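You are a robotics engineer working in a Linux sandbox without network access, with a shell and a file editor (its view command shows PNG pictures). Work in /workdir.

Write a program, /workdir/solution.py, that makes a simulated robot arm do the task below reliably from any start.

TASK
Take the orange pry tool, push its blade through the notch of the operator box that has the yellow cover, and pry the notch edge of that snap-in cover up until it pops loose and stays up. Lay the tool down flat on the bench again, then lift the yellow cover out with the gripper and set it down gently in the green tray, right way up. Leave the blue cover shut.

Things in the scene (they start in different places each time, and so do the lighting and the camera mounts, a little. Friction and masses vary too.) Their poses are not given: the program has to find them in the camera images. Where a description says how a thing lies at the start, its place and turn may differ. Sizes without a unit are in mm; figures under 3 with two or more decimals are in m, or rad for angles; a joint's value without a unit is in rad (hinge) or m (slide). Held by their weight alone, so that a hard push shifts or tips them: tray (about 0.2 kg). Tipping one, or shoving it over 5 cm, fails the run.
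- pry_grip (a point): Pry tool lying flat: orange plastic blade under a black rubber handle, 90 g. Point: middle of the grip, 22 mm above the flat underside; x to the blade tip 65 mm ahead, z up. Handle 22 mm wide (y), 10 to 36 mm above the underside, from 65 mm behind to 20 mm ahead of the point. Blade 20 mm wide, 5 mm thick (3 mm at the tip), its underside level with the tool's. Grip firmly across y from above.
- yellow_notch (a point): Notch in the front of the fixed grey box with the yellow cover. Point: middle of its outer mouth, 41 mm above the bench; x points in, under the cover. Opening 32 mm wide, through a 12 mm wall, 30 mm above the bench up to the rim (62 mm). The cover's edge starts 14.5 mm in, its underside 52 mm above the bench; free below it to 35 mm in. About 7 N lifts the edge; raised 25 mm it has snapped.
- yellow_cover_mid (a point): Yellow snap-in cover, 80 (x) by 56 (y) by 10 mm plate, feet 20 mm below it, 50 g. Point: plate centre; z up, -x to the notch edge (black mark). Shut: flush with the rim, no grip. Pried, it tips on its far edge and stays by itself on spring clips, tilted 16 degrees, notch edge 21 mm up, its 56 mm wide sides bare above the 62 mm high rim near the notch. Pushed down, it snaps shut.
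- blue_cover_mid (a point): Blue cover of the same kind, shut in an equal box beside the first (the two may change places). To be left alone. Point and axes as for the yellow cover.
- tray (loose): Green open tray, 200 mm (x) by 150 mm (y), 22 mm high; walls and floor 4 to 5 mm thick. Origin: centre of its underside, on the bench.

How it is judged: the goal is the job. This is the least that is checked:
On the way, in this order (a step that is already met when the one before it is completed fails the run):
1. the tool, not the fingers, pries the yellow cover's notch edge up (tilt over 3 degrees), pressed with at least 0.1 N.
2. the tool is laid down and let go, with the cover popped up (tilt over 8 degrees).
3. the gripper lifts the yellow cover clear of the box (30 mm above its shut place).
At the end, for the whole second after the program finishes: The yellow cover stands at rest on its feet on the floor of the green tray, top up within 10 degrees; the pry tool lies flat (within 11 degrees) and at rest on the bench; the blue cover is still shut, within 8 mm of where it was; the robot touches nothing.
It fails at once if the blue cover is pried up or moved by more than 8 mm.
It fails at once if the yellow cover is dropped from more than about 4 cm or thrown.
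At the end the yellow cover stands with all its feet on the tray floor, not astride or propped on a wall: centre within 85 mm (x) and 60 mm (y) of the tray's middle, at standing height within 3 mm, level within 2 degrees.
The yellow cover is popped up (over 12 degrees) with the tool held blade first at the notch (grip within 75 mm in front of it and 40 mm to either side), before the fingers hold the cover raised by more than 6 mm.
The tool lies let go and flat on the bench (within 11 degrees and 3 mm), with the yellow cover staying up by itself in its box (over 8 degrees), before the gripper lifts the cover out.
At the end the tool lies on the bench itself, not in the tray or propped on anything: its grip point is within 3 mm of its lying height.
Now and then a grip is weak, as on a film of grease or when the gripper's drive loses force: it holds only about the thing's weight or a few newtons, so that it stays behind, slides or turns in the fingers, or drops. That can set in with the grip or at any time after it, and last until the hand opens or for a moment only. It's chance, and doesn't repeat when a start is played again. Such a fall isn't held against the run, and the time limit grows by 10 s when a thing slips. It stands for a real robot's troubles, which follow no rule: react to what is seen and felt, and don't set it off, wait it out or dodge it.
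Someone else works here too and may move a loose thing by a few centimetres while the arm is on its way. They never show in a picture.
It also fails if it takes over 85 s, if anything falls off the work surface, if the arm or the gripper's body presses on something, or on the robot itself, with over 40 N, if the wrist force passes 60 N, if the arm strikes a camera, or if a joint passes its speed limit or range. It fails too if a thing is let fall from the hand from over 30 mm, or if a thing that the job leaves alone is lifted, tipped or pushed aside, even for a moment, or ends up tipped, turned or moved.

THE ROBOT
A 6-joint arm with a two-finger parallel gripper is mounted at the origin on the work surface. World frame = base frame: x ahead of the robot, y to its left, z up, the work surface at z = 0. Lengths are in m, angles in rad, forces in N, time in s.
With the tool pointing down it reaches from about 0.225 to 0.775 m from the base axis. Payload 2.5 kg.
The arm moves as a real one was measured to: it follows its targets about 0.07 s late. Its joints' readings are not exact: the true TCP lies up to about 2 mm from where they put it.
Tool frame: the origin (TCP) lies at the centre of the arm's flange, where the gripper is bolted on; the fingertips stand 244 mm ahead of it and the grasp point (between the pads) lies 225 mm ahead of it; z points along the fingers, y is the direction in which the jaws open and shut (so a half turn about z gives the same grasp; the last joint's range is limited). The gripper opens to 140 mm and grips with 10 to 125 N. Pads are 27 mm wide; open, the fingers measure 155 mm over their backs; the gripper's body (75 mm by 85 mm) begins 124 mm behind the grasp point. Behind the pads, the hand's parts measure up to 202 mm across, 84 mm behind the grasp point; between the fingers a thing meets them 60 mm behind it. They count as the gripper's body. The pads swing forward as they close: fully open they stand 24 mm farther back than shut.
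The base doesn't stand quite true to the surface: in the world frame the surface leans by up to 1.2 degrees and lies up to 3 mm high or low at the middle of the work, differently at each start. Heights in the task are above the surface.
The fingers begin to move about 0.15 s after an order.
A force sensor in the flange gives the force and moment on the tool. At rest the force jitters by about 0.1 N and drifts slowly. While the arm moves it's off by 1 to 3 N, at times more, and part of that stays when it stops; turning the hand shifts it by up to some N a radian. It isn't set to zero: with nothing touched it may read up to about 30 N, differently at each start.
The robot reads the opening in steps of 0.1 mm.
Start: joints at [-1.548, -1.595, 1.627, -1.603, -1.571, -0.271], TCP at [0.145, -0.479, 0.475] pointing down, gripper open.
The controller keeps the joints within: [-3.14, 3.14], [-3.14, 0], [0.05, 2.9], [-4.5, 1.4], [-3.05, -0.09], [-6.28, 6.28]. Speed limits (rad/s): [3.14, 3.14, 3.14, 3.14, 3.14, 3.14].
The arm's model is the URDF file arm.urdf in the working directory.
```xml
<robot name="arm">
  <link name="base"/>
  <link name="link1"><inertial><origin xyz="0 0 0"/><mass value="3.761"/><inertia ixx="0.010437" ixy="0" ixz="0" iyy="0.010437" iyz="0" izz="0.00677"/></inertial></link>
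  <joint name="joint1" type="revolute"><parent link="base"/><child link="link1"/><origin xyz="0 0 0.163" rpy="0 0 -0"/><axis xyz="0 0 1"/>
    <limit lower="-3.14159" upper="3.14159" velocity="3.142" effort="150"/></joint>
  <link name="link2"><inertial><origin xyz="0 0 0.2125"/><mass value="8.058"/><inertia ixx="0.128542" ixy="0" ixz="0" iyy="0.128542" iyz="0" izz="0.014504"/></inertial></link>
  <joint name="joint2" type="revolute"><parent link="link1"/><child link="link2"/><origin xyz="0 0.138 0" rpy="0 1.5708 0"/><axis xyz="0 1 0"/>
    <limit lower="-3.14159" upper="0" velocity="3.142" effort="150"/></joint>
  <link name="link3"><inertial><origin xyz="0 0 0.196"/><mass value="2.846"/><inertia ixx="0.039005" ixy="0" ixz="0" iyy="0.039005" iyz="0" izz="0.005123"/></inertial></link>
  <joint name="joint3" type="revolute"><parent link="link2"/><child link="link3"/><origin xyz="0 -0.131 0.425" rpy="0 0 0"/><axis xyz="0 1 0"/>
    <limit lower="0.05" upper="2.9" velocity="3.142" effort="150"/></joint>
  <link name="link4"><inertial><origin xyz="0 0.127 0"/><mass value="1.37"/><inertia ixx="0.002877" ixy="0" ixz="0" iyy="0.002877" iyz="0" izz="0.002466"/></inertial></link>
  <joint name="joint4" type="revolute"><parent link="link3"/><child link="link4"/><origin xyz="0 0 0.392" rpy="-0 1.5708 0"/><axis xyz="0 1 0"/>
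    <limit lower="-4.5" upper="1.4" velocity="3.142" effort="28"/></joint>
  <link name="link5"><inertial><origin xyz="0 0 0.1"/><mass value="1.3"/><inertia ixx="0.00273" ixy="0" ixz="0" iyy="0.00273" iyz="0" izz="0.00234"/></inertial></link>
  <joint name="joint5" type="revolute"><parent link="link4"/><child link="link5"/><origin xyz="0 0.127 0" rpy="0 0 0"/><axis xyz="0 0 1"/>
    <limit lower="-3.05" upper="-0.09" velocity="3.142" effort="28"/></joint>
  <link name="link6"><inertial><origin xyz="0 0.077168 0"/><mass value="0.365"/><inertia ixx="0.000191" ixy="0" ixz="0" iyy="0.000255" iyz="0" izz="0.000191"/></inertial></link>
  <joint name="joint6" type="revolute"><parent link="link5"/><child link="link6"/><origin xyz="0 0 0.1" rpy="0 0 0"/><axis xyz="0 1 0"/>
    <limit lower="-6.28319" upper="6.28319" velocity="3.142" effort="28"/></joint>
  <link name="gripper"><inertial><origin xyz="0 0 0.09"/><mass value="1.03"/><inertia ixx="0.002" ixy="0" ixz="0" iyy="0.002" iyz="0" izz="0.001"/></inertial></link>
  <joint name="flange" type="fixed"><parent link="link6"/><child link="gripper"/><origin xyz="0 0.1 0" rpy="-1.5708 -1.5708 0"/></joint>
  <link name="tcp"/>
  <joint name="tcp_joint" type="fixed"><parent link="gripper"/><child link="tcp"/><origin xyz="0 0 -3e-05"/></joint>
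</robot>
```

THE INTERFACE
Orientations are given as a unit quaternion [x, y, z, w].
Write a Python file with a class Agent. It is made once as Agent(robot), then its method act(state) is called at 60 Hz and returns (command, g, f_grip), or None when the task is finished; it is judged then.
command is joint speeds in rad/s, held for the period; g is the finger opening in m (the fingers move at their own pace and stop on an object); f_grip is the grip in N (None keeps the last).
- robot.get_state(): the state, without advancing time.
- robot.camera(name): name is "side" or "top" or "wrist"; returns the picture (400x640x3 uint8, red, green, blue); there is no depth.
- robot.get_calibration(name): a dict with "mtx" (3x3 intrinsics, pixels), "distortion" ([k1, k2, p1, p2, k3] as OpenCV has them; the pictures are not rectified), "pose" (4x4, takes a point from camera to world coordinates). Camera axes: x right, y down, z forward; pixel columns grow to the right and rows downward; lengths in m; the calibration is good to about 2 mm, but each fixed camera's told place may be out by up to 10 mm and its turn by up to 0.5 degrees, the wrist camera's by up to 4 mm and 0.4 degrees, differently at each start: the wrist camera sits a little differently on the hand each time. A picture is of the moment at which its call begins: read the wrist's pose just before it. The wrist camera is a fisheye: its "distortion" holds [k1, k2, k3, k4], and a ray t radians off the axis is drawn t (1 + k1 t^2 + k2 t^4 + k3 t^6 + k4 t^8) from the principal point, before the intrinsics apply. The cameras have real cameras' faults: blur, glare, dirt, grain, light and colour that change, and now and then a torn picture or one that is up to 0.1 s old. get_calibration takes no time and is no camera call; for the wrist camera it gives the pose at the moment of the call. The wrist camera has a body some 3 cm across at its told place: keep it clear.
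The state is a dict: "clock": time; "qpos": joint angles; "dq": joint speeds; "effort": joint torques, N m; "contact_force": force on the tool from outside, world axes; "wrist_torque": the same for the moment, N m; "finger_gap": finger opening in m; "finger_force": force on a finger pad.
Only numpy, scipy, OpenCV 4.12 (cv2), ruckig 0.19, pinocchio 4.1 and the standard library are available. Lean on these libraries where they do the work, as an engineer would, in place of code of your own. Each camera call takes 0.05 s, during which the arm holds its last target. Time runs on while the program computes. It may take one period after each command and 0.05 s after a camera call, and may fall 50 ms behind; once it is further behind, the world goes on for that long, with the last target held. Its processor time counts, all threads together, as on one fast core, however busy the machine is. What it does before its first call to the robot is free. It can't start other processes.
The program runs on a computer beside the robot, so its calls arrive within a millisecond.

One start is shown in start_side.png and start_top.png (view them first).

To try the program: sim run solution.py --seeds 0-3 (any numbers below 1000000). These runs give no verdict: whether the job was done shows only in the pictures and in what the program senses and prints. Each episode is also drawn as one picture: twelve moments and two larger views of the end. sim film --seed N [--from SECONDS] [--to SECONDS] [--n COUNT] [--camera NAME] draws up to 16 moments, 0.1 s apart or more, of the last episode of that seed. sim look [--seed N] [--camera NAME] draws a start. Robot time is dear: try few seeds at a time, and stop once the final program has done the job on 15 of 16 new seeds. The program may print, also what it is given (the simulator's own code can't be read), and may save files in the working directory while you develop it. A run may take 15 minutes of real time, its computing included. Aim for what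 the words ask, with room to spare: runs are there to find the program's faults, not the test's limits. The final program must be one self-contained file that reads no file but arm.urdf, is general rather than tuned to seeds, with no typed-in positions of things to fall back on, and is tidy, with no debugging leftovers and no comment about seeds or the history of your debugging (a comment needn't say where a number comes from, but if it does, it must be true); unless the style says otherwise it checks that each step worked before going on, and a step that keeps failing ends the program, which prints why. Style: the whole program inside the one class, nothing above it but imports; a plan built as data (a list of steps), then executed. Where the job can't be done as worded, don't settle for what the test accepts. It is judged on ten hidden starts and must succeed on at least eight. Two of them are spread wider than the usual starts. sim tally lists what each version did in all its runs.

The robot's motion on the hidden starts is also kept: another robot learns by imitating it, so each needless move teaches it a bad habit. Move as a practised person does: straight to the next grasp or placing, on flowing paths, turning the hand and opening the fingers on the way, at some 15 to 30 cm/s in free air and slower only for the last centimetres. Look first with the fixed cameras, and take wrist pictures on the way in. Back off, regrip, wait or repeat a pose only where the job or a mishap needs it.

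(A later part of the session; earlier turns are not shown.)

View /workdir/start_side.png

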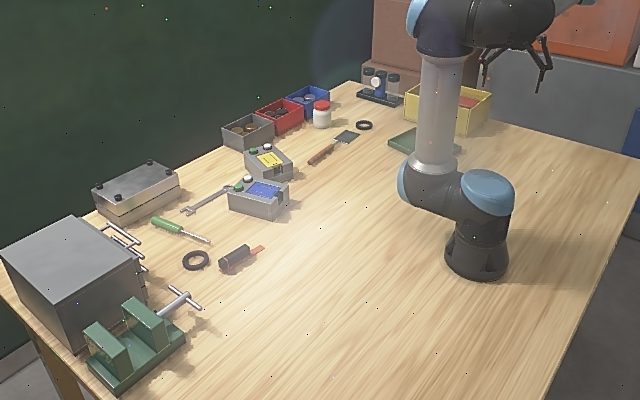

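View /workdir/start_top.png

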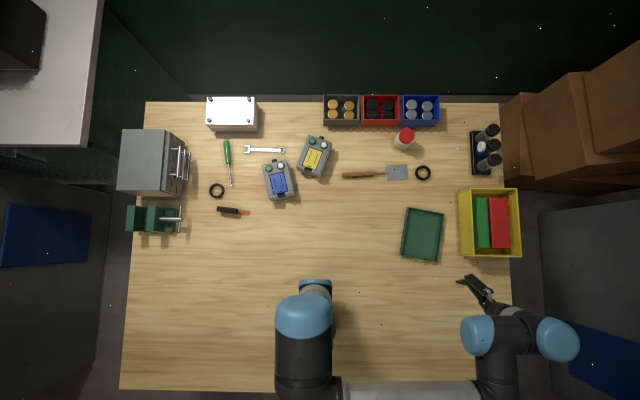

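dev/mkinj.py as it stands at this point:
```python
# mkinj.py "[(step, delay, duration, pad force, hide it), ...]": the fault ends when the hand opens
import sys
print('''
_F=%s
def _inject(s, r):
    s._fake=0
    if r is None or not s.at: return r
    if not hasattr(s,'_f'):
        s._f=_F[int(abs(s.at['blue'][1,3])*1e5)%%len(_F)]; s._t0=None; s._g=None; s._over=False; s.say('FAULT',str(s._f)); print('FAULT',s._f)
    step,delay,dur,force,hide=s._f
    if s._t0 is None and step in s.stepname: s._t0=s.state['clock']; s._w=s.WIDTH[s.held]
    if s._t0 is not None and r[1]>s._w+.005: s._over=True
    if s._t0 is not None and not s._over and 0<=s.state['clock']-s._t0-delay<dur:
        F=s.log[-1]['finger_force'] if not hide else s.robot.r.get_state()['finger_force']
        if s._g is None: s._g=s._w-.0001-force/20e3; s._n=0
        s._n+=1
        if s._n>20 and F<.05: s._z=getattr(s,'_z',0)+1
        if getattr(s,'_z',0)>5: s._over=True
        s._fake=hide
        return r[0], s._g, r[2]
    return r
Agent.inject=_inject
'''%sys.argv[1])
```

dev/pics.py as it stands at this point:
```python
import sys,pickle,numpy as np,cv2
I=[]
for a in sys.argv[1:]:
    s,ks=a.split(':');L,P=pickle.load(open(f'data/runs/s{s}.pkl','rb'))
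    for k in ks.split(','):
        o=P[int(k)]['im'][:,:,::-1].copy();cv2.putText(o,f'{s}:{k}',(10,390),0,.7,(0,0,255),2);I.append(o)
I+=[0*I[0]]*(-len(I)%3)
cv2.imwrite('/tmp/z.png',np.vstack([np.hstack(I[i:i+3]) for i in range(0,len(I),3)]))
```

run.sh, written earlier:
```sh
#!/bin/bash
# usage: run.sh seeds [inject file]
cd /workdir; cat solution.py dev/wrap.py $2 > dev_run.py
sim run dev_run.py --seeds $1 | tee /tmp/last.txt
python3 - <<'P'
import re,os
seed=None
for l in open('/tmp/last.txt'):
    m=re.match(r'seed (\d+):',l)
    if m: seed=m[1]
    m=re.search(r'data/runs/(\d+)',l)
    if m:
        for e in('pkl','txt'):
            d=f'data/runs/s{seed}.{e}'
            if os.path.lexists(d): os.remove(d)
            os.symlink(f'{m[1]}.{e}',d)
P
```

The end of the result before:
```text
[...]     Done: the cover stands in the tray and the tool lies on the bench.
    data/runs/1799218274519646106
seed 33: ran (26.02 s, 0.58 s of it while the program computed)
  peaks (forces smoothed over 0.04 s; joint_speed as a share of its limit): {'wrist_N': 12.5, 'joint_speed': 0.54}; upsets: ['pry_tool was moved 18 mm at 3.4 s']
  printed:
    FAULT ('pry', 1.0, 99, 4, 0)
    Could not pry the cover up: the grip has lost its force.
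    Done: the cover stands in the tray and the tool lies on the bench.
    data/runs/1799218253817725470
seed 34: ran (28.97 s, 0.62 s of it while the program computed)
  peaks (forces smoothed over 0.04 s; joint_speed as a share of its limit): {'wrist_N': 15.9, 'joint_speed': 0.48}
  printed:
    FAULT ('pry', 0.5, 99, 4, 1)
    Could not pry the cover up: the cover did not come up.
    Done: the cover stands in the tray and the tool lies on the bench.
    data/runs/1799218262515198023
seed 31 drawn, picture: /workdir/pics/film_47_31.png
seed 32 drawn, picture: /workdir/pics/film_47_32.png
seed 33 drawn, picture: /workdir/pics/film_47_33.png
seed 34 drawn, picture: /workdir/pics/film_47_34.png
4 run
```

```bash
cd /workdir && for s in 31 32 34; do echo "#### $s"; cut -c1-170 data/runs/s$s.txt | tail -n +10; done
```

View /workdir/pics/film_47_31.png

```text
#### 31
 5.32   _track tool 0.88 0.95 [ 491.5  361.6   24.7 -162.9    0.     0.2] -> True | pic 6 z83 v14 32ms
 6.47 == pry the cover up
 8.87   _check_held  0.89 [-0.6  0.  -0.8  0.   0.5  0. ] -> True | pic 8 z128 v14 4ms
 8.87   _track yellow 0.85 0.84 [466.  133.8   5.1  16.7  -0.6   0.1] -> False | pic 8 z128 v14 16ms
 9.15   _check_held  0.92 [-0.4  0.  -0.7  0.   0.5  0. ] -> True | pic 9 z126 v16 8ms
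 9.15   _track yellow 0.84 0.79 [464.4 133.1   5.6  16.5  -0.2  -0. ] -> True | pic 9 z126 v16 26ms
 9.43   _check_held  0.93 [-0.5  0.  -0.9  0.   0.8  0. ] -> True | pic 10 z87 v15 8ms
 9.43   _track yellow 0.84 1.00 [464.8 133.7   3.7  17.2  -0.2  -0.1] -> True | pic 10 z87 v15 24ms
11.20   _check_cover_tilt  1.00 [55.3  0.4 58.6  0.2  0.6  0. ] -> True | pic 11 z107 v0 8ms
11.20 !! the cover did not come up
11.20 == lay the tool down
12.00   _check_cover_tilt  1.00 [55.1  0.5 57.6  0.2 -0.4 -0. ] -> True | pic 12 z107 v1 12ms
12.00   _gauge_held  1.69 [ -4.1  -1.3 -17.5   0.4  17.2   0.1] -> None | pic 13 z107 v1 260ms
12.00   _free_spot  None -> [379.5 107.5  26.4  16.9  -0.    0. ] | pic 13 z107 v1 8ms
12.43   _check_held  0.96 [0.1 0.  0.6 0.  0.6 0. ] -> True | pic 14 z106 v1 4ms
14.18   _gauge_held  1.79 [ -5.3  -2.1 -23.6   0.7  16.4   0.3] -> None | pic 15 z36 v0 232ms
15.67   _check_lies tool 0.93 [-1.5 -0.2 -0.3 -0.3 -0.2 -0.2] -> None | pic 16 z39 v0 12ms
15.67 == pick up the tool
15.90   _track tool 0.82 0.93 [378.5 106.7  24.3  16.5  -0.   -0. ] -> False | pic 17 z43 v1 18ms
16.20   _track tool 0.80 0.90 [378.9 106.3  21.1  16.6  -0.   -0. ] -> True | pic 18 z72 v12 16ms
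17.40 == pry the cover up
17.77   _check_held  0.86 [ 0.7  0.  -3.7  0.  -0.4  0. ] -> False | pic 20 z55 v10 4ms
17.77   _track yellow 0.84 0.99 [465.3 134.5   4.9  17.   -0.2  -0.1] -> False | pic 20 z55 v10 12ms
18.18 !! the tool slipped out of the fingers
18.18 == look for what is missing
19.10   _find_fallen tool 
        0.85 0.95 [380. 106.  22.  16.   0.   0.] 
        0.85 0.95 [380. 106.  22.  16.   0.   0.] 
        0.75 0.71 [ 337.   94.   24. -164.    1.   -0.] 
        0.75 0.70 [ 337.   94.   24. -164.    0.   -0.] -> 1.33 [379.6 106.   22.   16.1  -0.    0. ] | pic 21 z130 v1 770ms
19.10 == pick up the tool
19.74   _track tool 0.83 0.95 [379.5 106.   21.5  16.2   0.    0. ] -> False | pic 22 z124 v2 24ms
20.06   _track tool 0.82 0.93 [379.3 106.2  21.3  16.4  -0.    0.1] -> True | pic 23 z77 v16 16ms
21.64 == pry the cover up
22.01   _check_held  0.91 [ 0.   0.  -0.5  0.  -0.2  0. ] -> True | pic 25 z54 v10 8ms
22.01   _track yellow 0.82 1.00 [465.5 134.5   5.   17.1  -0.3  -0.1] -> False | pic 25 z54 v10 27ms
22.44   _check_held  0.90 [ 0.   0.  -0.3  0.  -0.6  0. ] -> True | pic 26 z127 v14 4ms
22.44   _track yellow 0.85 1.00 [465.4 133.9   5.4  17.2  -0.3   0. ] -> True | pic 26 z127 v14 24ms
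22.82   _check_held  0.90 [ 0.1  0.  -0.4  0.  -0.4  0. ] -> True | pic 27 z87 v16 8ms
22.82   _track yellow 0.83 1.00 [465.1 134.    3.7  17.2   0.   -0.1] -> True | pic 27 z87 v16 28ms
24.59   _check_cover_tilt  1.00 [57.5 -0.4 69.4 -0.1 22.4 -0.2] -> True | pic 28 z107 v0 12ms
24.59 == lay the tool down
24.59   _free_spot  None -> [384.  108.9  26.4  17.2  -0.    0. ] | pic 28 z107 v0 16ms
25.07   _check_cover_tilt  1.00 [55.7 -0.2 65.9 -0.2 16.6 -0.2] -> True | pic 29 z107 v12 8ms
25.07   _check_held  0.89 [ 0.1  0.  -0.3  0.  -0.6  0. ] -> True | pic 29 z107 v12 4ms
26.56   _check_held  0.87 [ 0.   0.  -0.2  0.  -0.9  0. ] -> True | pic 30 z31 v1 8ms
26.91   _check_lies tool 0.91 [ 0.3  0.1  0.3  0.1  0.2 -1.4] -> None | pic 31 z31 v0 12ms
26.91 == pick up the cover
27.86   _track cover 0.94 0.95 [519.6 150.5  72.5  17.1  15.8  -0.1] -> False | pic 32 z136 v19 20ms
28.09   _track cover 0.91 1.00 [519.2 150.1  72.9  17.   16.   -0. ] -> True | pic 33 z134 v23 16ms
29.21 == set the cover in the tray
31.57   _check_held  0.81 [-0.2  0.  -2.4  0.   0.8  0. ] -> True | pic 35 z148 v28 8ms
31.57   _track tray 0.92 1.00 [ 445.8 -393.3   -1.9    8.6   -0.     0. ] -> False | pic 35 z148 v28 36ms
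31.99   _check_held  1.00 [ 0.1  0.   0.8  0.  -0.8  0. ] -> True | pic 36 z100 v18 8ms
31.99   _track tray 0.88 1.00 [ 445.  -392.3   -2.2    8.7   -0.2   -0.1] -> True | pic 36 z100 v18 40ms
32.76   _check_held  1.00 [ 0.2  0.   1.   0.  -0.5  0. ] -> True | pic 37 z38 v1 4ms
33.11   _check_lies cover 1.00 [ 0.1  0.1 -0.3  0.3 -1.   0.5] -> None | pic 38 z38 v0 12ms
33.11 == draw back and check
34.11   _check_lies cover 1.00 [ 0.  -0.6 -0.1  0.  -0.7 -0.6] -> None | pic 39 z118 v1 8ms
#### 32
 4.12   _track tool 0.89 0.94 [ 375.6  218.9   21.9 -151.8    0.1    0.2] -> True | pic 6 z76 v16 28ms
 5.25 == pry the cover up
 7.22   _check_held  0.92 [-0.1  0.  -0.5  0.   0.6  0. ] -> True | pic 8 z128 v14 4ms
 7.22   _track yellow 0.88 0.88 [507.7 -29.6   3.3 -11.9  -0.2   0.2] -> False | pic 8 z128 v14 16ms
 7.50   _check_held  0.94 [-0.2  0.   0.1  0.   0.1  0. ] -> True | pic 9 z124 v17 8ms
 7.50   _track yellow 0.87 0.90 [506.5 -30.5   2.6 -11.7  -0.2   0.2] -> True | pic 9 z124 v17 24ms
 7.78   _check_held  0.94 [-0.2  0.   0.5  0.  -0.1  0. ] -> True | pic 10 z84 v16 8ms
 7.78   _track yellow 0.85 0.95 [505.5 -30.5   2.2 -12.3  -0.3   0.1] -> True | pic 10 z84 v16 24ms
 9.55   _check_cover_tilt  1.00 [53.5 -0.6 60.9 -0.4  0.8 -0.1] -> True | pic 11 z106 v0 8ms
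 9.55 !! the cover did not come up
 9.55 == lay the tool down
10.35   _check_cover_tilt  1.00 [53.5 -0.6 59.9 -0.4 -0.1 -0.1] -> True | pic 12 z106 v1 8ms
10.35   _gauge_held  1.90 [ -2.6  -0.1 -10.4   0.2  19.6   0. ] -> None | pic 13 z106 v1 284ms
10.35   _free_spot  None -> [420.2 -11.9  24.5 -12.1   0.    0. ] | pic 13 z106 v1 4ms
10.88   _check_held  0.90 [ 0.1  0.  -0.2  0.   0.2  0. ] -> True | pic 14 z101 v2 8ms
12.07   _gauge_held  1.82 [ -3.9  -1.1 -17.7   0.3  17.4   0.1] -> None | pic 15 z33 v1 264ms
13.40   _check_lies tool 0.88 [-0.6  0.3 -0.9 -0.  -0.2  0.4] -> None | pic 16 z37 v0 9ms
13.40 == pick up the tool
13.63   _track tool 0.90 0.90 [419.8 -11.7  22.9 -12.   -0.1   0.2] -> False | pic 17 z41 v1 20ms
13.95   _track tool 0.91 0.92 [419.6 -11.7  21.9 -11.9  -0.1   0. ] -> True | pic 18 z71 v12 20ms
15.13 == pry the cover up
15.52   _check_held  0.92 [ 0.   0.   0.6  0.  -0.9  0. ] -> True | pic 20 z58 v11 4ms
15.52   _track yellow 0.86 0.94 [505.1 -30.5   4.  -12.4  -0.2   0. ] -> False | pic 20 z58 v11 16ms
15.95   _check_held  0.92 [-0.1  0.  -0.1  0.  -0.   0. ] -> True | pic 21 z129 v13 4ms
15.95   _track yellow 0.87 0.95 [505.1 -30.5   4.3 -12.4  -0.3   0. ] -> True | pic 21 z129 v13 12ms
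16.32   _check_held  0.92 [ 0.   0.  -0.1  0.  -0.2  0. ] -> True | pic 22 z87 v16 4ms
16.32   _track yellow 0.85 0.96 [505.2 -30.5   2.5 -12.3  -0.2   0. ] -> True | pic 22 z87 v16 12ms
18.10   _check_cover_tilt  1.00 [57.6 -0.3 70.  -0.1 20.9 -0.1] -> True | pic 23 z106 v0 8ms
18.10 == lay the tool down
18.10   _free_spot  None -> [422.1 -12.3  25.3 -12.4   0.    0. ] | pic 23 z106 v0 4ms
18.58   _check_cover_tilt  1.00 [55.8 -0.2 68.  -0.1 16.5 -0.2] -> True | pic 24 z106 v12 6ms
18.58   _check_held  0.89 [ 0.   0.   0.2  0.  -0.5  0. ] -> True | pic 24 z106 v12 4ms
19.93   _check_held  0.93 [-0.  0.  0.  0.  0.  0.] -> True | pic 25 z32 v1 4ms
20.28   _check_lies tool 0.88 [ 0.1 -0.2  0.2 -0.2  0.4  0.2] -> None | pic 26 z32 v0 8ms
20.28 == pick up the cover
21.23   _track cover 0.98 0.99 [560.7 -42.8  71.9 -12.1  15.7   0. ] -> False | pic 27 z136 v20 16ms
21.47   _track cover 0.95 0.99 [560.4 -42.9  72.4 -12.5  15.9  -0.1] -> True | pic 28 z133 v23 8ms
22.58 == set the cover in the tray
23.32 !! the cover slipped out of the fingers
23.32 == look for what is missing
23.83   _find_fallen cover 
        0.95 1.00 [560. -43.  73. -12.  17.  -1.] 
        0.95 1.00 [559. -43.  71. -12.  11.  -1.] 
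        0.92 0.88 [559. -43.  73. 168.  -5.   0.] 
        0.91 0.89 [558. -43.  65. 168.  -8.   8.] -> 1.45 [559.8 -42.8  73.3 -12.4  16.6   0. ] | pic 30 z145 v0 806ms
23.83 == pick up the cover
24.50   _track cover 0.94 1.00 [559.4 -42.8  71.1 -12.3  16.   -0. ] -> False | pic 31 z141 v2 12ms
24.68   _track cover 0.92 1.00 [559.5 -42.7  71.7 -12.4  16.   -0.1] -> True | pic 32 z119 v13 12ms
26.03 == set the cover in the tray
27.30   _check_held  0.94 [-0.3  0.  -3.2  0.   0.4  0. ] -> True | pic 34 z148 v27 8ms
27.30   _track tray 0.93 1.00 [ 442.7 -255.5    1.9   10.3   -0.1    0. ] -> False | pic 34 z148 v27 40ms
27.70   _check_held  1.00 [-0.2  0.  -2.9  0.   0.   0. ] -> True | pic 35 z104 v20 8ms
27.70   _track tray 0.93 1.00 [ 442.3 -255.8    1.1   10.5    0.     0. ] -> True | pic 35 z104 v20 32ms
28.37   _check_held  1.00 [-0.1  0.  -1.9  0.   0.1  0. ] -> True | pic 36 z43 v2 8ms
28.72   _check_lies cover 1.00 [-0.7 -0.  -1.5 -0.  -0.5 -0.2] -> None | pic 37 z43 v0 8ms
28.72 == draw back and check
29.72   _check_lies cover 1.00 [ 0.4 -0.   0.3 -0.2 -0.8 -0.1] -> None | pic 38 z123 v1 8ms
#### 34
 4.48   _track tool 0.94 0.93 [297.8 372.2  21.9   8.8   0.   -0.1] -> True | pic 6 z75 v15 32ms
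 5.62 == pry the cover up
 7.62   _check_held  0.93 [-0.2  0.  -0.9  0.  -0.2  0. ] -> True | pic 8 z128 v28 4ms
 7.62   _track yellow 0.66 0.86 [477.  -65.2  -1.2  -9.4  -0.1   0.2] -> False | pic 8 z128 v28 12ms
 7.90   _check_held  0.93 [-0.1  0.  -0.4  0.  -0.6  0. ] -> True | pic 9 z119 v23 4ms
 7.90   _track yellow 0.78 0.97 [475.2 -62.5   0.8 -10.5   0.1   0.1] -> True | pic 9 z119 v23 12ms
 8.18   _check_held  0.91 [ 0.1  0.   0.2  0.  -1.2  0. ] -> True | pic 10 z81 v15 0ms
 8.18   _track yellow 0.79 1.00 [474.8 -61.8  -1.  -10.2   0.1   0.2] -> True | pic 10 z81 v15 16ms
 9.95   _check_cover_tilt  1.00 [55.2  0.1 59.4 -0.2  0.4 -0. ] -> True | pic 11 z102 v0 12ms
 9.95 !! the cover did not come up
 9.95 == lay the tool down
10.75   _check_cover_tilt  0.97 [55.   0.2 58.2 -0.2  0.  -0.1] -> True | pic 12 z102 v1 12ms
10.75   _gauge_held  1.76 [ -4.8  -0.9 -17.8   0.5  15.    0.1] -> None | pic 13 z102 v1 328ms
10.75   _free_spot  None -> [346.9 -46.7  21.5 -10.2   0.    0. ] | pic 13 z102 v1 4ms
11.32   _check_held  0.92 [0.1 0.  0.2 0.  0.3 0. ] -> True | pic 14 z99 v7 4ms
13.02   _gauge_held  1.93 [ -4.7  -1.  -17.2   0.5  13.6   0.1] -> None | pic 15 z32 v0 378ms
14.10   _check_lies tool 0.91 [ 0.8  0.1 -1.8  0.   0.7 -0.7] -> None | pic 16 z30 v0 12ms
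14.10 == pick up the tool
14.33   _track tool 0.94 0.95 [347.5 -46.9  18.1 -10.2  -0.1  -0.1] -> False | pic 17 z35 v1 16ms
14.62   _track tool 0.96 0.91 [347.5 -47.1  18.2 -10.3  -0.   -0. ] -> True | pic 18 z65 v13 16ms
15.82 == pry the cover up
16.25   _check_held  0.95 [-0.1  0.  -0.1  0.  -0.6  0. ] -> True | pic 20 z64 v15 4ms
16.25   _track yellow 0.81 1.00 [475.7 -61.4   0.  -10.4  -0.1   0.2] -> False | pic 20 z64 v15 12ms
16.72   _check_held  0.95 [-0.1  0.  -0.4  0.  -0.2  0. ] -> True | pic 21 z127 v10 8ms
16.72   _track yellow 0.82 1.00 [475.7 -62.1  -0.6 -10.2   0.    0.1] -> True | pic 21 z127 v10 24ms
17.03   _check_held  0.92 [ 0.3  0.   0.3  0.  -1.2  0. ] -> True | pic 22 z83 v16 4ms
17.03   _track yellow 0.80 1.00 [475.2 -61.9  -1.2 -10.2   0.2   0.1] -> True | pic 22 z83 v16 16ms
18.80   _check_cover_tilt  0.97 [58.4 -0.6 71.  -0.4 23.6 -0.2] -> True | pic 23 z102 v0 11ms
18.80 == lay the tool down
18.80   _free_spot  None -> [351.8 -26.8  21.1 -10.2   0.    0. ] | pic 23 z102 v0 4ms
19.48   _check_cover_tilt  0.96 [55.9 -0.2 67.9 -0.1 17.3 -0.2] -> True | pic 24 z98 v13 12ms
19.48   _check_held  0.93 [ 0.3  0.   0.5  0.  -1.4  0. ] -> True | pic 24 z98 v13 4ms
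20.67   _check_held  0.93 [-0.1  0.  -0.2  0.  -0.2  0. ] -> True | pic 25 z28 v1 8ms
21.02   _check_lies tool 0.93 [ 0.1 -0.   0.7  0.3  0.1 -0.7] -> None | pic 26 z28 v0 8ms
21.02 == pick up the cover
22.17   _track cover 0.96 1.00 [532.4 -73.1  67.5 -10.6  15.9  -0.2] -> False | pic 27 z135 v26 12ms
22.38   _track cover 0.97 0.99 [531.6 -73.2  68.7 -10.6  16.   -0.1] -> True | pic 28 z130 v24 20ms
23.50 == set the cover in the tray
25.03   _check_held  0.98 [ 0.3  0.   0.9  0.  -0.1  0. ] -> True | pic 30 z148 v27 4ms
25.03   _track tray 0.86 1.00 [ 564.8 -366.2   -3.1   -4.8    0.1    0.1] -> False | pic 30 z148 v27 36ms
25.43   _check_held  0.98 [ 0.1  0.  -0.1  0.  -0.4  0. ] -> True | pic 31 z100 v18 4ms
25.43   _track tray 0.84 0.98 [ 564.3 -365.5   -3.8   -4.5    0.1    0. ] -> True | pic 31 z100 v18 36ms
26.12   _check_held  0.98 [0.1 0.  0.4 0.  0.  0. ] -> True | pic 32 z37 v2 4ms
26.47   _check_lies cover 1.00 [-0.1  0.1 -0.7  0.5 -0.7 -0.5] -> None | pic 33 z37 v0 12ms
26.47 == draw back and check
27.47   _check_lies cover 0.97 [ 0.7 -0.4  0.9  0.1 -0.9 -0.1] -> None | pic 34 z117 v0 15ms
```

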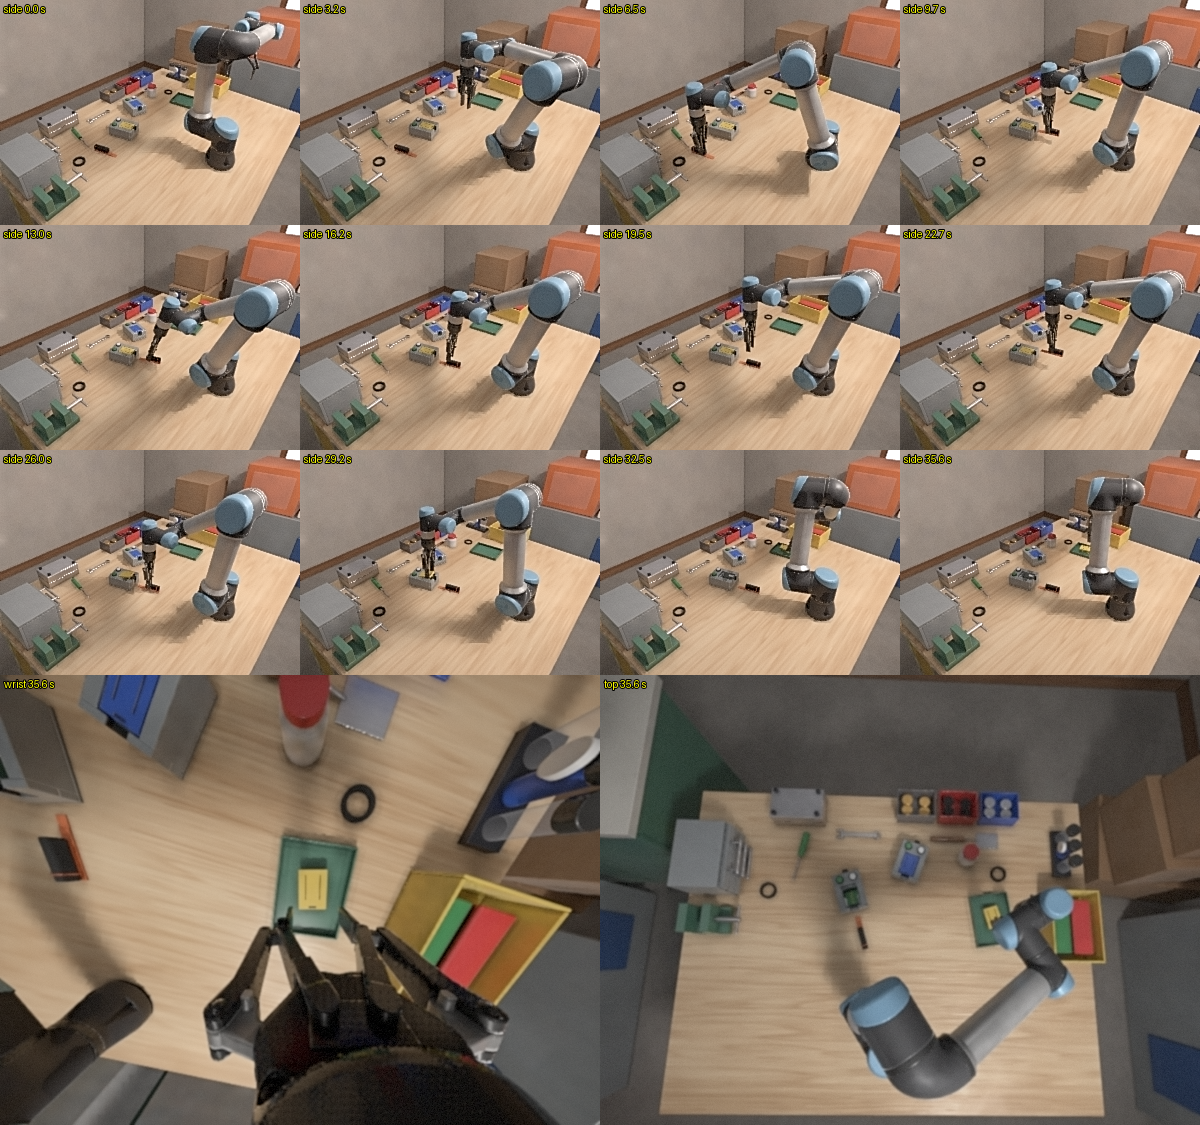

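```bash
cd /workdir && python3 - <<'E'
import pickle,numpy as np
for s,a,b in ((31,17.2,18.2),(32,22.4,23.3)):
    L,P=pickle.load(open(f'data/runs/s{s}.pkl','rb'))
    print(s,[(round(l['clock'],2),round(l['finger_gap']*1e3,1),round(float(l['finger_force']),1),round(l['hand'][2,3]*1e3)) for l in L[::2] if a<l['clock']<b])
E
python3 dev/mkinj.py "[('set the',0.6,99,0.5,0),('set the',.9,99,-0.5,0)]" > /tmp/inj.py; dev/run.sh 35-38 /tmp/inj.py
```

```text
31 [(17.23, 36.0, 0.0, 31), (17.27, 33.7, 0.0, 31), (17.3, 26.0, 0.0, 31), (17.33, 19.1, 61.8, 31), (17.37, 17.4, 97.7, 32), (17.4, 17.4, 97.7, 32), (17.48, 17.4, 97.7, 32), (17.52, 17.3, 98.3, 32), (17.55, 17.3, 98.2, 32), (17.58, 19.5, 51.4, 32), (17.62, 21.2, 17.4, 32), (17.65, 21.5, 9.4, 33), (17.68, 21.6, 8.3, 35), (17.72, 21.6, 7.9, 37), (17.75, 21.6, 7.4, 40), (17.83, 21.5, 4.4, 53), (17.87, 19.0, 0.0, 57), (17.9, 5.5, 0.0, 64), (17.93, 0.5, 0.0, 71), (17.97, 0.0, 0.0, 78), (18.0, 0.0, 0.0, 85), (18.03, 0.0, 0.0, 91), (18.07, 0.0, 0.0, 97), (18.1, 0.0, 0.0, 101), (18.13, 0.0, 0.0, 105), (18.17, 0.0, 0.0, 107)]
32 [(22.42, 71.0, 0.0, 88), (22.45, 71.0, 0.0, 88), (22.48, 65.1, 0.0, 88), (22.52, 57.0, 0.0, 88), (22.55, 53.8, 41.7, 88), (22.58, 53.8, 41.7, 88), (22.67, 53.8, 41.6, 88), (22.7, 53.8, 41.6, 88), (22.73, 53.8, 41.6, 88), (22.77, 53.8, 41.5, 88), (22.8, 55.3, 13.2, 88), (22.83, 55.9, 3.3, 89), (22.87, 55.9, 2.0, 91), (22.9, 55.9, 1.6, 94), (22.93, 55.9, 1.3, 97), (22.97, 55.9, 0.5, 101), (23.0, 53.1, 0.0, 106), (23.03, 41.6, 0.0, 111), (23.07, 28.1, 0.0, 117), (23.1, 14.6, 0.0, 123), (23.13, 2.5, 0.0, 129), (23.17, 0.2, 0.0, 135), (23.2, 0.0, 0.0, 139), (23.23, 0.0, 0.0, 141), (23.27, 0.0, 0.0, 143)]
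seed 35: ran (19.27 s, 0.3 s of it while the program computed)
  peaks (forces smoothed over 0.04 s; joint_speed as a share of its limit): {'wrist_N': 10.45, 'joint_speed': 0.43}; upsets: ['pry_tool was moved 22 mm at 2.9 s']
  printed:
    FAULT ('set the', 0.9, 99, -0.5, 0)
    Done: the cover stands in the tray and the tool lies on the bench.
    data/runs/1799218375196377651
seed 36: ran (33.3 s, 4.23 s of it while the program computed)
  peaks (forces smoothed over 0.04 s; joint_speed as a share of its limit): {'wrist_N': 11.79, 'joint_speed': 0.73}
  printed:
    FAULT ('set the', 0.9, 99, -0.5, 0)
    Could not set the cover in the tray: the cover has shifted in the fingers.
    Could not set the cover in the tray: the cover is not seen lying where it was put.
    Could not look for what is missing: the cover is not seen lying in any way it could be picked up.
    Could not look for what is missing: the cover is not seen lying in any way it could be picked up.
    Could not look for what is missing: the cover is not seen lying in any way it could be picked up.
    Could not look for what is missing: the cover is not seen lying in any way it could be picked up.
    Could not look for what is missing: the cover is not seen lying in any way it could be picked up.
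    Giving up: 5 tries to look for what is missing were not enough; last, the cover is not seen lying in any way it could be picked up.
    data/runs/1799218405588914429
seed 37: ran (7.88 s, 0.67 s of it while the program computed)
  peaks (forces smoothed over 0.04 s; joint_speed as a share of its limit): {'wrist_N': 4.17, 'joint_speed': 0.42}
  printed:
    FAULT ('set the', 0.9, 99, -0.5, 0)
    Could not pick up the tool: the wrist camera does not show the goal.
    Giving up: the tool has fallen over, and this program cannot right it.
    data/runs/1799218344126728882
seed 38: ran (19.79 s, 0.29 s of it while the program computed)
  peaks (forces smoothed over 0.04 s; joint_speed as a share of its limit): {'wrist_N': 13.43, 'joint_speed': 0.37}; upsets: ['pry_tool was moved 34 mm at 2.9 s']
  printed:
    FAULT ('set the', 0.6, 99, 0.5, 0)
    Done: the cover stands in the tray and the tool lies on the bench.
    data/runs/1799218369214503834
seed 35 drawn, picture: /workdir/pics/film_51_35.png
seed 36 drawn, picture: /workdir/pics/film_51_36.png
seed 37 drawn, picture: /workdir/pics/film_51_37.png
seed 38 drawn, picture: /workdir/pics/film_51_38.png
4 run
```

```bash
cd /workdir && cut -c1-170 data/runs/s37.txt; cut -c1-170 data/runs/s36.txt | tail -n +22 | head -50; python3 dev/pics.py 37:1,2,3,4,6,10
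```

View /tmp/z.png

```text
 0.00 == find the things
 0.02   _find_on_bench tool 0.62 0.58 0.58 0.58 0.42 0.40 0.39 0.32 -> [ 556.8 -466.7   22.  -156.3   -0.    -0. ] | pic 3 z250 v0 234ms
 0.02   _find_on_bench yellow 0.83 0.39 0.37 0.37 -> [607.2  68.3  -0.  -22.   -0.   -0. ] | pic 3 z250 v0 120ms
 0.02   _find_on_bench blue 0.92 0.52 0.52 0.46 -> [556.5 -99.3   0.  -22.6  -0.   -0. ] | pic 3 z250 v0 134ms
 0.02   _find_on_bench tray 0.95 0.51 -> [ 463.4 -275.8   -0.     6.3    0.    -0. ] | pic 3 z250 v0 52ms
 0.02 == pick up the tool
 0.02 FAULT ('set the', 0.9, 99, -0.5, 0)
 2.36   _track tool 0.56 0.32 [ 566.2 -497.9   37.1 -177.5   -0.1   -0. ] -> False | pic 4 z168 v22 28ms
 2.71   _track tool 0.59 0.32 [ 564.9 -472.    53.8  177.5   -0.2    0. ] -> False | pic 5 z121 v16 24ms
 2.99   _track tool 0.62 0.34 [ 565.6 -472.    44.1 -179.6   -0.1    0. ] -> False | pic 6 z77 v16 24ms
 3.16   _track tool 0.61 0.33 [ 565.8 -472.9   41.7 -174.3   -0.1    0.1] -> False | pic 7 z60 v14 24ms
 3.34   _track tool 0.63 0.29 [ 565.6 -476.3   48.2 -172.1   -0.2   -0.1] -> False | pic 8 z58 v1 24ms
 3.52   _track tool 0.63 0.43 [ 565.4 -472.6   46.8 -170.9   -0.1   -0. ] -> False | pic 9 z58 v0 24ms
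 3.71   _track tool 0.63 0.28 [ 565.4 -470.7   39.5 -168.9   -0.1   -0. ] -> False | pic 10 z58 v0 24ms
 3.89   _track tool 0.63 0.36 [ 565.5 -475.6   51.5 -172.3   -0.1    0. ] -> False | pic 11 z58 v0 24ms
 4.08   _track tool 0.63 0.23 [ 565.3 -474.6   53.2 -170.4   -0.1    0. ] -> False | pic 12 z58 v0 24ms
 4.26   _track tool 0.63 0.20 [ 565.7 -471.3   38.9 -166.5   -0.1    0. ] -> False | pic 13 z58 v0 24ms
 4.44   _track tool 0.63 0.27 [ 565.8 -472.    45.2 -170.    -0.2   -0.2] -> False | pic 14 z58 v0 28ms
 4.62   _track tool 0.63 0.29 [ 565.5 -474.2   44.3 -171.9   -0.1   -0. ] -> False | pic 15 z58 v0 24ms
 4.81   _track tool 0.63 0.30 [ 565.9 -471.3   42.1 -170.5   -0.2   -0.1] -> False | pic 16 z58 v0 26ms
 4.91 !! the wrist camera does not show the goal
 4.91 == look for what is missing
 6.03   _find_fallen tool 
        0.82 0.55 [ 653. -325.   13.  -74.   -1.   90.] 
        0.65 0.66 [ 641. -449.   23.   95.   -0.   -0.] 
        0.64 0.57 [ 641. -448.   23.   95.   -0.   -0.] 
        0.63 0.58 [ 627. -343.   25.  -80.   -0.    0.] -> 1.08 [ 653.4 -325.2   13.   -74.3    0.    90. ] | pic 17 z130 v1 736ms
10.43   _check_held  0.93 [ 1.6  0.   1.9  0.  -4.2  0. ] -> False | pic 12 z104 v13 4ms
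10.61   _check_cover_tilt  0.95 [55.   0.2 67.2 -0.3 17.2  0.1] -> True | pic 13 z82 v20 11ms
10.61   _check_held  0.93 [-0.1  0.  -2.1  0.   0.6  0. ] -> True | pic 13 z82 v20 4ms
11.16   _check_held  0.91 [ 1.1  0.   0.7  0.  -2.6  0. ] -> True | pic 14 z40 v2 8ms
11.53   _check_lies tool 0.91 [ 2.4  0.8 -0.8  0.   0.6 -1.4] -> None | pic 15 z40 v0 18ms
11.53 == pick up the cover
12.57   _track cover 0.42 0.54 [660.5   2.   71.3  15.5  16.1   1.9] -> False | pic 16 z137 v26 20ms
12.81   _track cover 0.58 0.95 [633.5  -6.3  74.2  14.8  15.7  -2.1] -> False | pic 17 z133 v23 20ms
12.99   _track cover 0.68 0.97 [633.7  -6.1  75.   15.2  15.9   0.1] -> True | pic 18 z117 v13 20ms
13.97 == set the cover in the tray
15.71   _check_held  0.39 None -> False | pic 20 z148 v28 4ms
15.71   _track tray 0.86 0.98 [ 566.5 -364.4    0.6   -5.3    0.1   -0. ] -> False | pic 20 z148 v28 20ms
16.12   _check_held  0.42 None -> raised | pic 21 z102 v18 4ms
16.43 !! the cover has shifted in the fingers
16.43 == set the cover in the tray
16.43   _gauge_held  1.05 [ -3.4   0.6 -30.9   3.2  85.6   3.3] -> None | pic 22 z73 v6 217ms
16.97   _check_held  0.50 None -> True | pic 23 z110 v15 4ms
16.97   _track tray 0.86 1.00 [ 564.9 -363.     2.1   -5.2    0.    -0.3] -> False | pic 23 z110 v15 20ms
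17.58   _check_held  0.40 None -> True | pic 24 z108 v17 4ms
17.58   _track tray 0.87 1.00 [ 564.5 -363.     1.7   -5.1    0.1   -0.3] -> True | pic 24 z108 v17 28ms
18.25   _gauge_held  0.81 [ 13.2   0.7 -21.6   0.6  35.6   0.3] -> None | pic 25 z44 v3 201ms
19.38   _check_lies cover 0.43 [-11.3   0.7   2.4   0.2  -0.7  -2.1] -> raised | pic 26 z33 v0 8ms
19.38 !! the cover is not seen lying where it was put
19.38 == look for what is missing
20.70   _find_fallen cover 
        0.75 0.90 [ 491. -447.   71.  -12.   19.    1.] 
        0.73 0.88 [ 484. -452.   50.  174.   -0.   -0.] 
        0.70 0.83 [ 477. -457.   34.  174.   -2.   -2.] 
        0.72 0.73 [ 471. -462.   12.   -7.    2. -179.] -> 1.20 [ 491.  -447.1   70.5  -11.6   19.1    0. ] | pic 27 z130 v1 560ms
22.31   _find_fallen cover 
        0.43 0.35 [ 529. -360.    5.  -60.  -20.    6.] 
        0.42 0.39 [ 529. -360.    5.  120.   19. -175.] 
        0.45 0.24 [ 532. -361.   20.  -58.  -25.   10.] 
        0.41 0.00 [ 385. -582.   92. -175.    0.    0.] -> 0.61 [ 529.5 -360.3    5.2  -60.5  -19.8    6.4] | pic 28 z160 v0 600ms
22.31 !! the cover is not seen lying in any way it could be picked up
22.31 == look for what is missing
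22.98   _find_fallen cover 
        0.85 0.64 [ 383. -579.   94. -180.   -5.   -2.] 
        0.64 0.74 [ 386. -594.   51. -177.    5.   -7.] 
        0.70 0.54 [ 402. -587.   73.   -0.   10.    1.] 
        0.58 0.68 [ 508. -571.  100.    4.   -6.   24.] -> 1.17 [ 383.2 -579.1   94.3    0.1   -0.     0. ] | pic 29 z160 v0 516ms
24.66   _find_fallen cover 
        0.37 0.00 [ 263. -636.   12.   90.    0.  180.] 
        0.30 0.00 [ 284. -601.   72.   87.   16.   -0.] 
        0.30 0.00 [ 274. -705.   32.   97.   -0.    0.] 
        0.28 0.00 [ 270. -637.   32.  -86.    0.    0.] -> 0.35 [ 263.3 -636.3   11.9   90.1   -0.   180. ] | pic 30 z160 v0 488ms
24.66 !! the cover is not seen lying in any way it could be picked up
24.66 == look for what is missing
25.27   _find_fallen cover 
        0.68 0.86 [ 300. -697.   89.  102.   20.  -23.]
```

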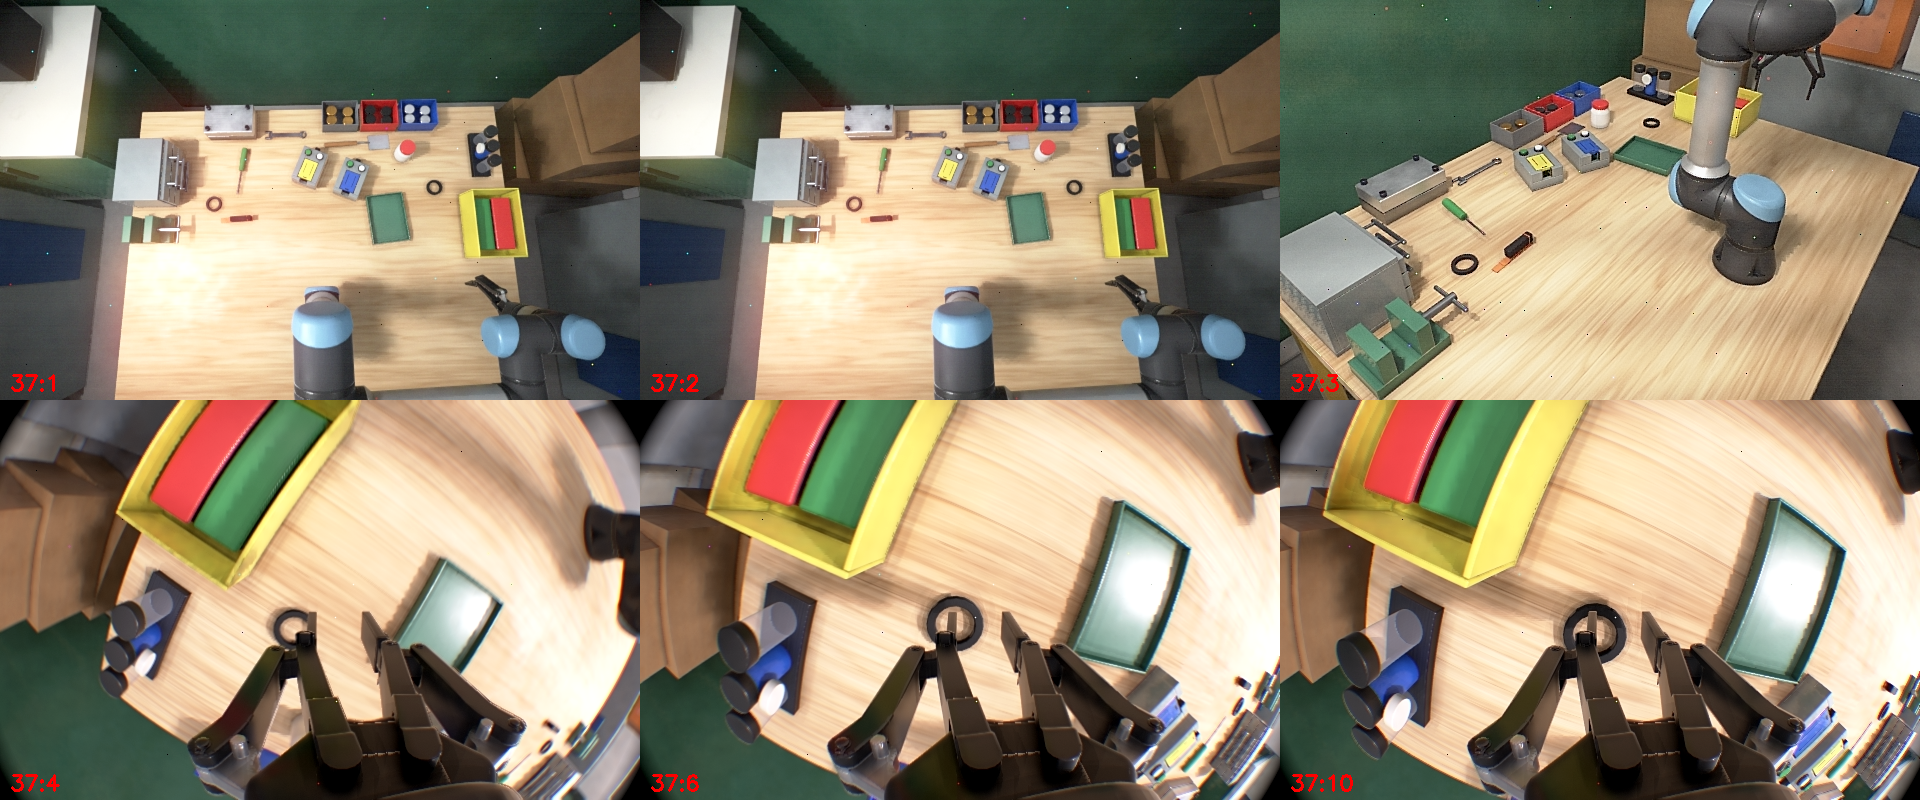

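```bash
cd /workdir && python3 dev/pics.py 36:16,19,20,22,24,25,26,27,28; python3 - <<'E'
import pickle,numpy as np
L,P=pickle.load(open(f'data/runs/s36.pkl','rb'))
print([(round(l['clock'],2),round(l['finger_gap']*1e3,1),round(float(l['finger_force']),1),round(l['hand'][2,3]*1e3)) for l in L[::8] if 14.7<l['clock']<19.5])
E
```

View /tmp/z.png

```text
[(14.74, 53.0, 45.6, 148), (14.88, 53.0, 45.6, 148), (15.01, 53.0, 45.6, 148), (15.14, 56.0, 1.0, 148), (15.28, 56.0, 1.0, 148), (15.41, 56.0, 0.9, 148), (15.54, 56.0, 0.9, 148), (15.68, 56.0, 0.9, 148), (15.86, 56.0, 0.9, 147), (15.99, 56.0, 0.9, 137), (16.12, 56.0, 0.9, 116), (16.31, 56.0, 1.9, 85), (16.6, 56.0, 2.5, 74), (16.73, 56.0, 2.1, 74), (16.87, 56.0, 2.1, 81), (17.05, 56.0, 2.1, 109), (17.18, 56.0, 2.1, 134), (17.32, 56.0, 2.1, 148), (17.45, 56.0, 2.1, 142), (17.58, 56.0, 2.1, 123), (17.77, 56.0, 2.1, 90), (17.9, 56.0, 2.8, 69), (18.03, 56.0, 2.7, 57), (18.17, 56.0, 3.3, 47), (18.45, 56.0, 2.8, 44), (18.58, 56.0, 3.4, 44), (18.72, 56.0, 3.5, 42), (18.85, 56.0, 3.6, 38), (18.98, 56.0, 3.7, 35), (19.12, 56.0, 3.7, 34), (19.25, 56.0, 3.7, 34), (19.38, 70.0, 0.0, 33)]
```

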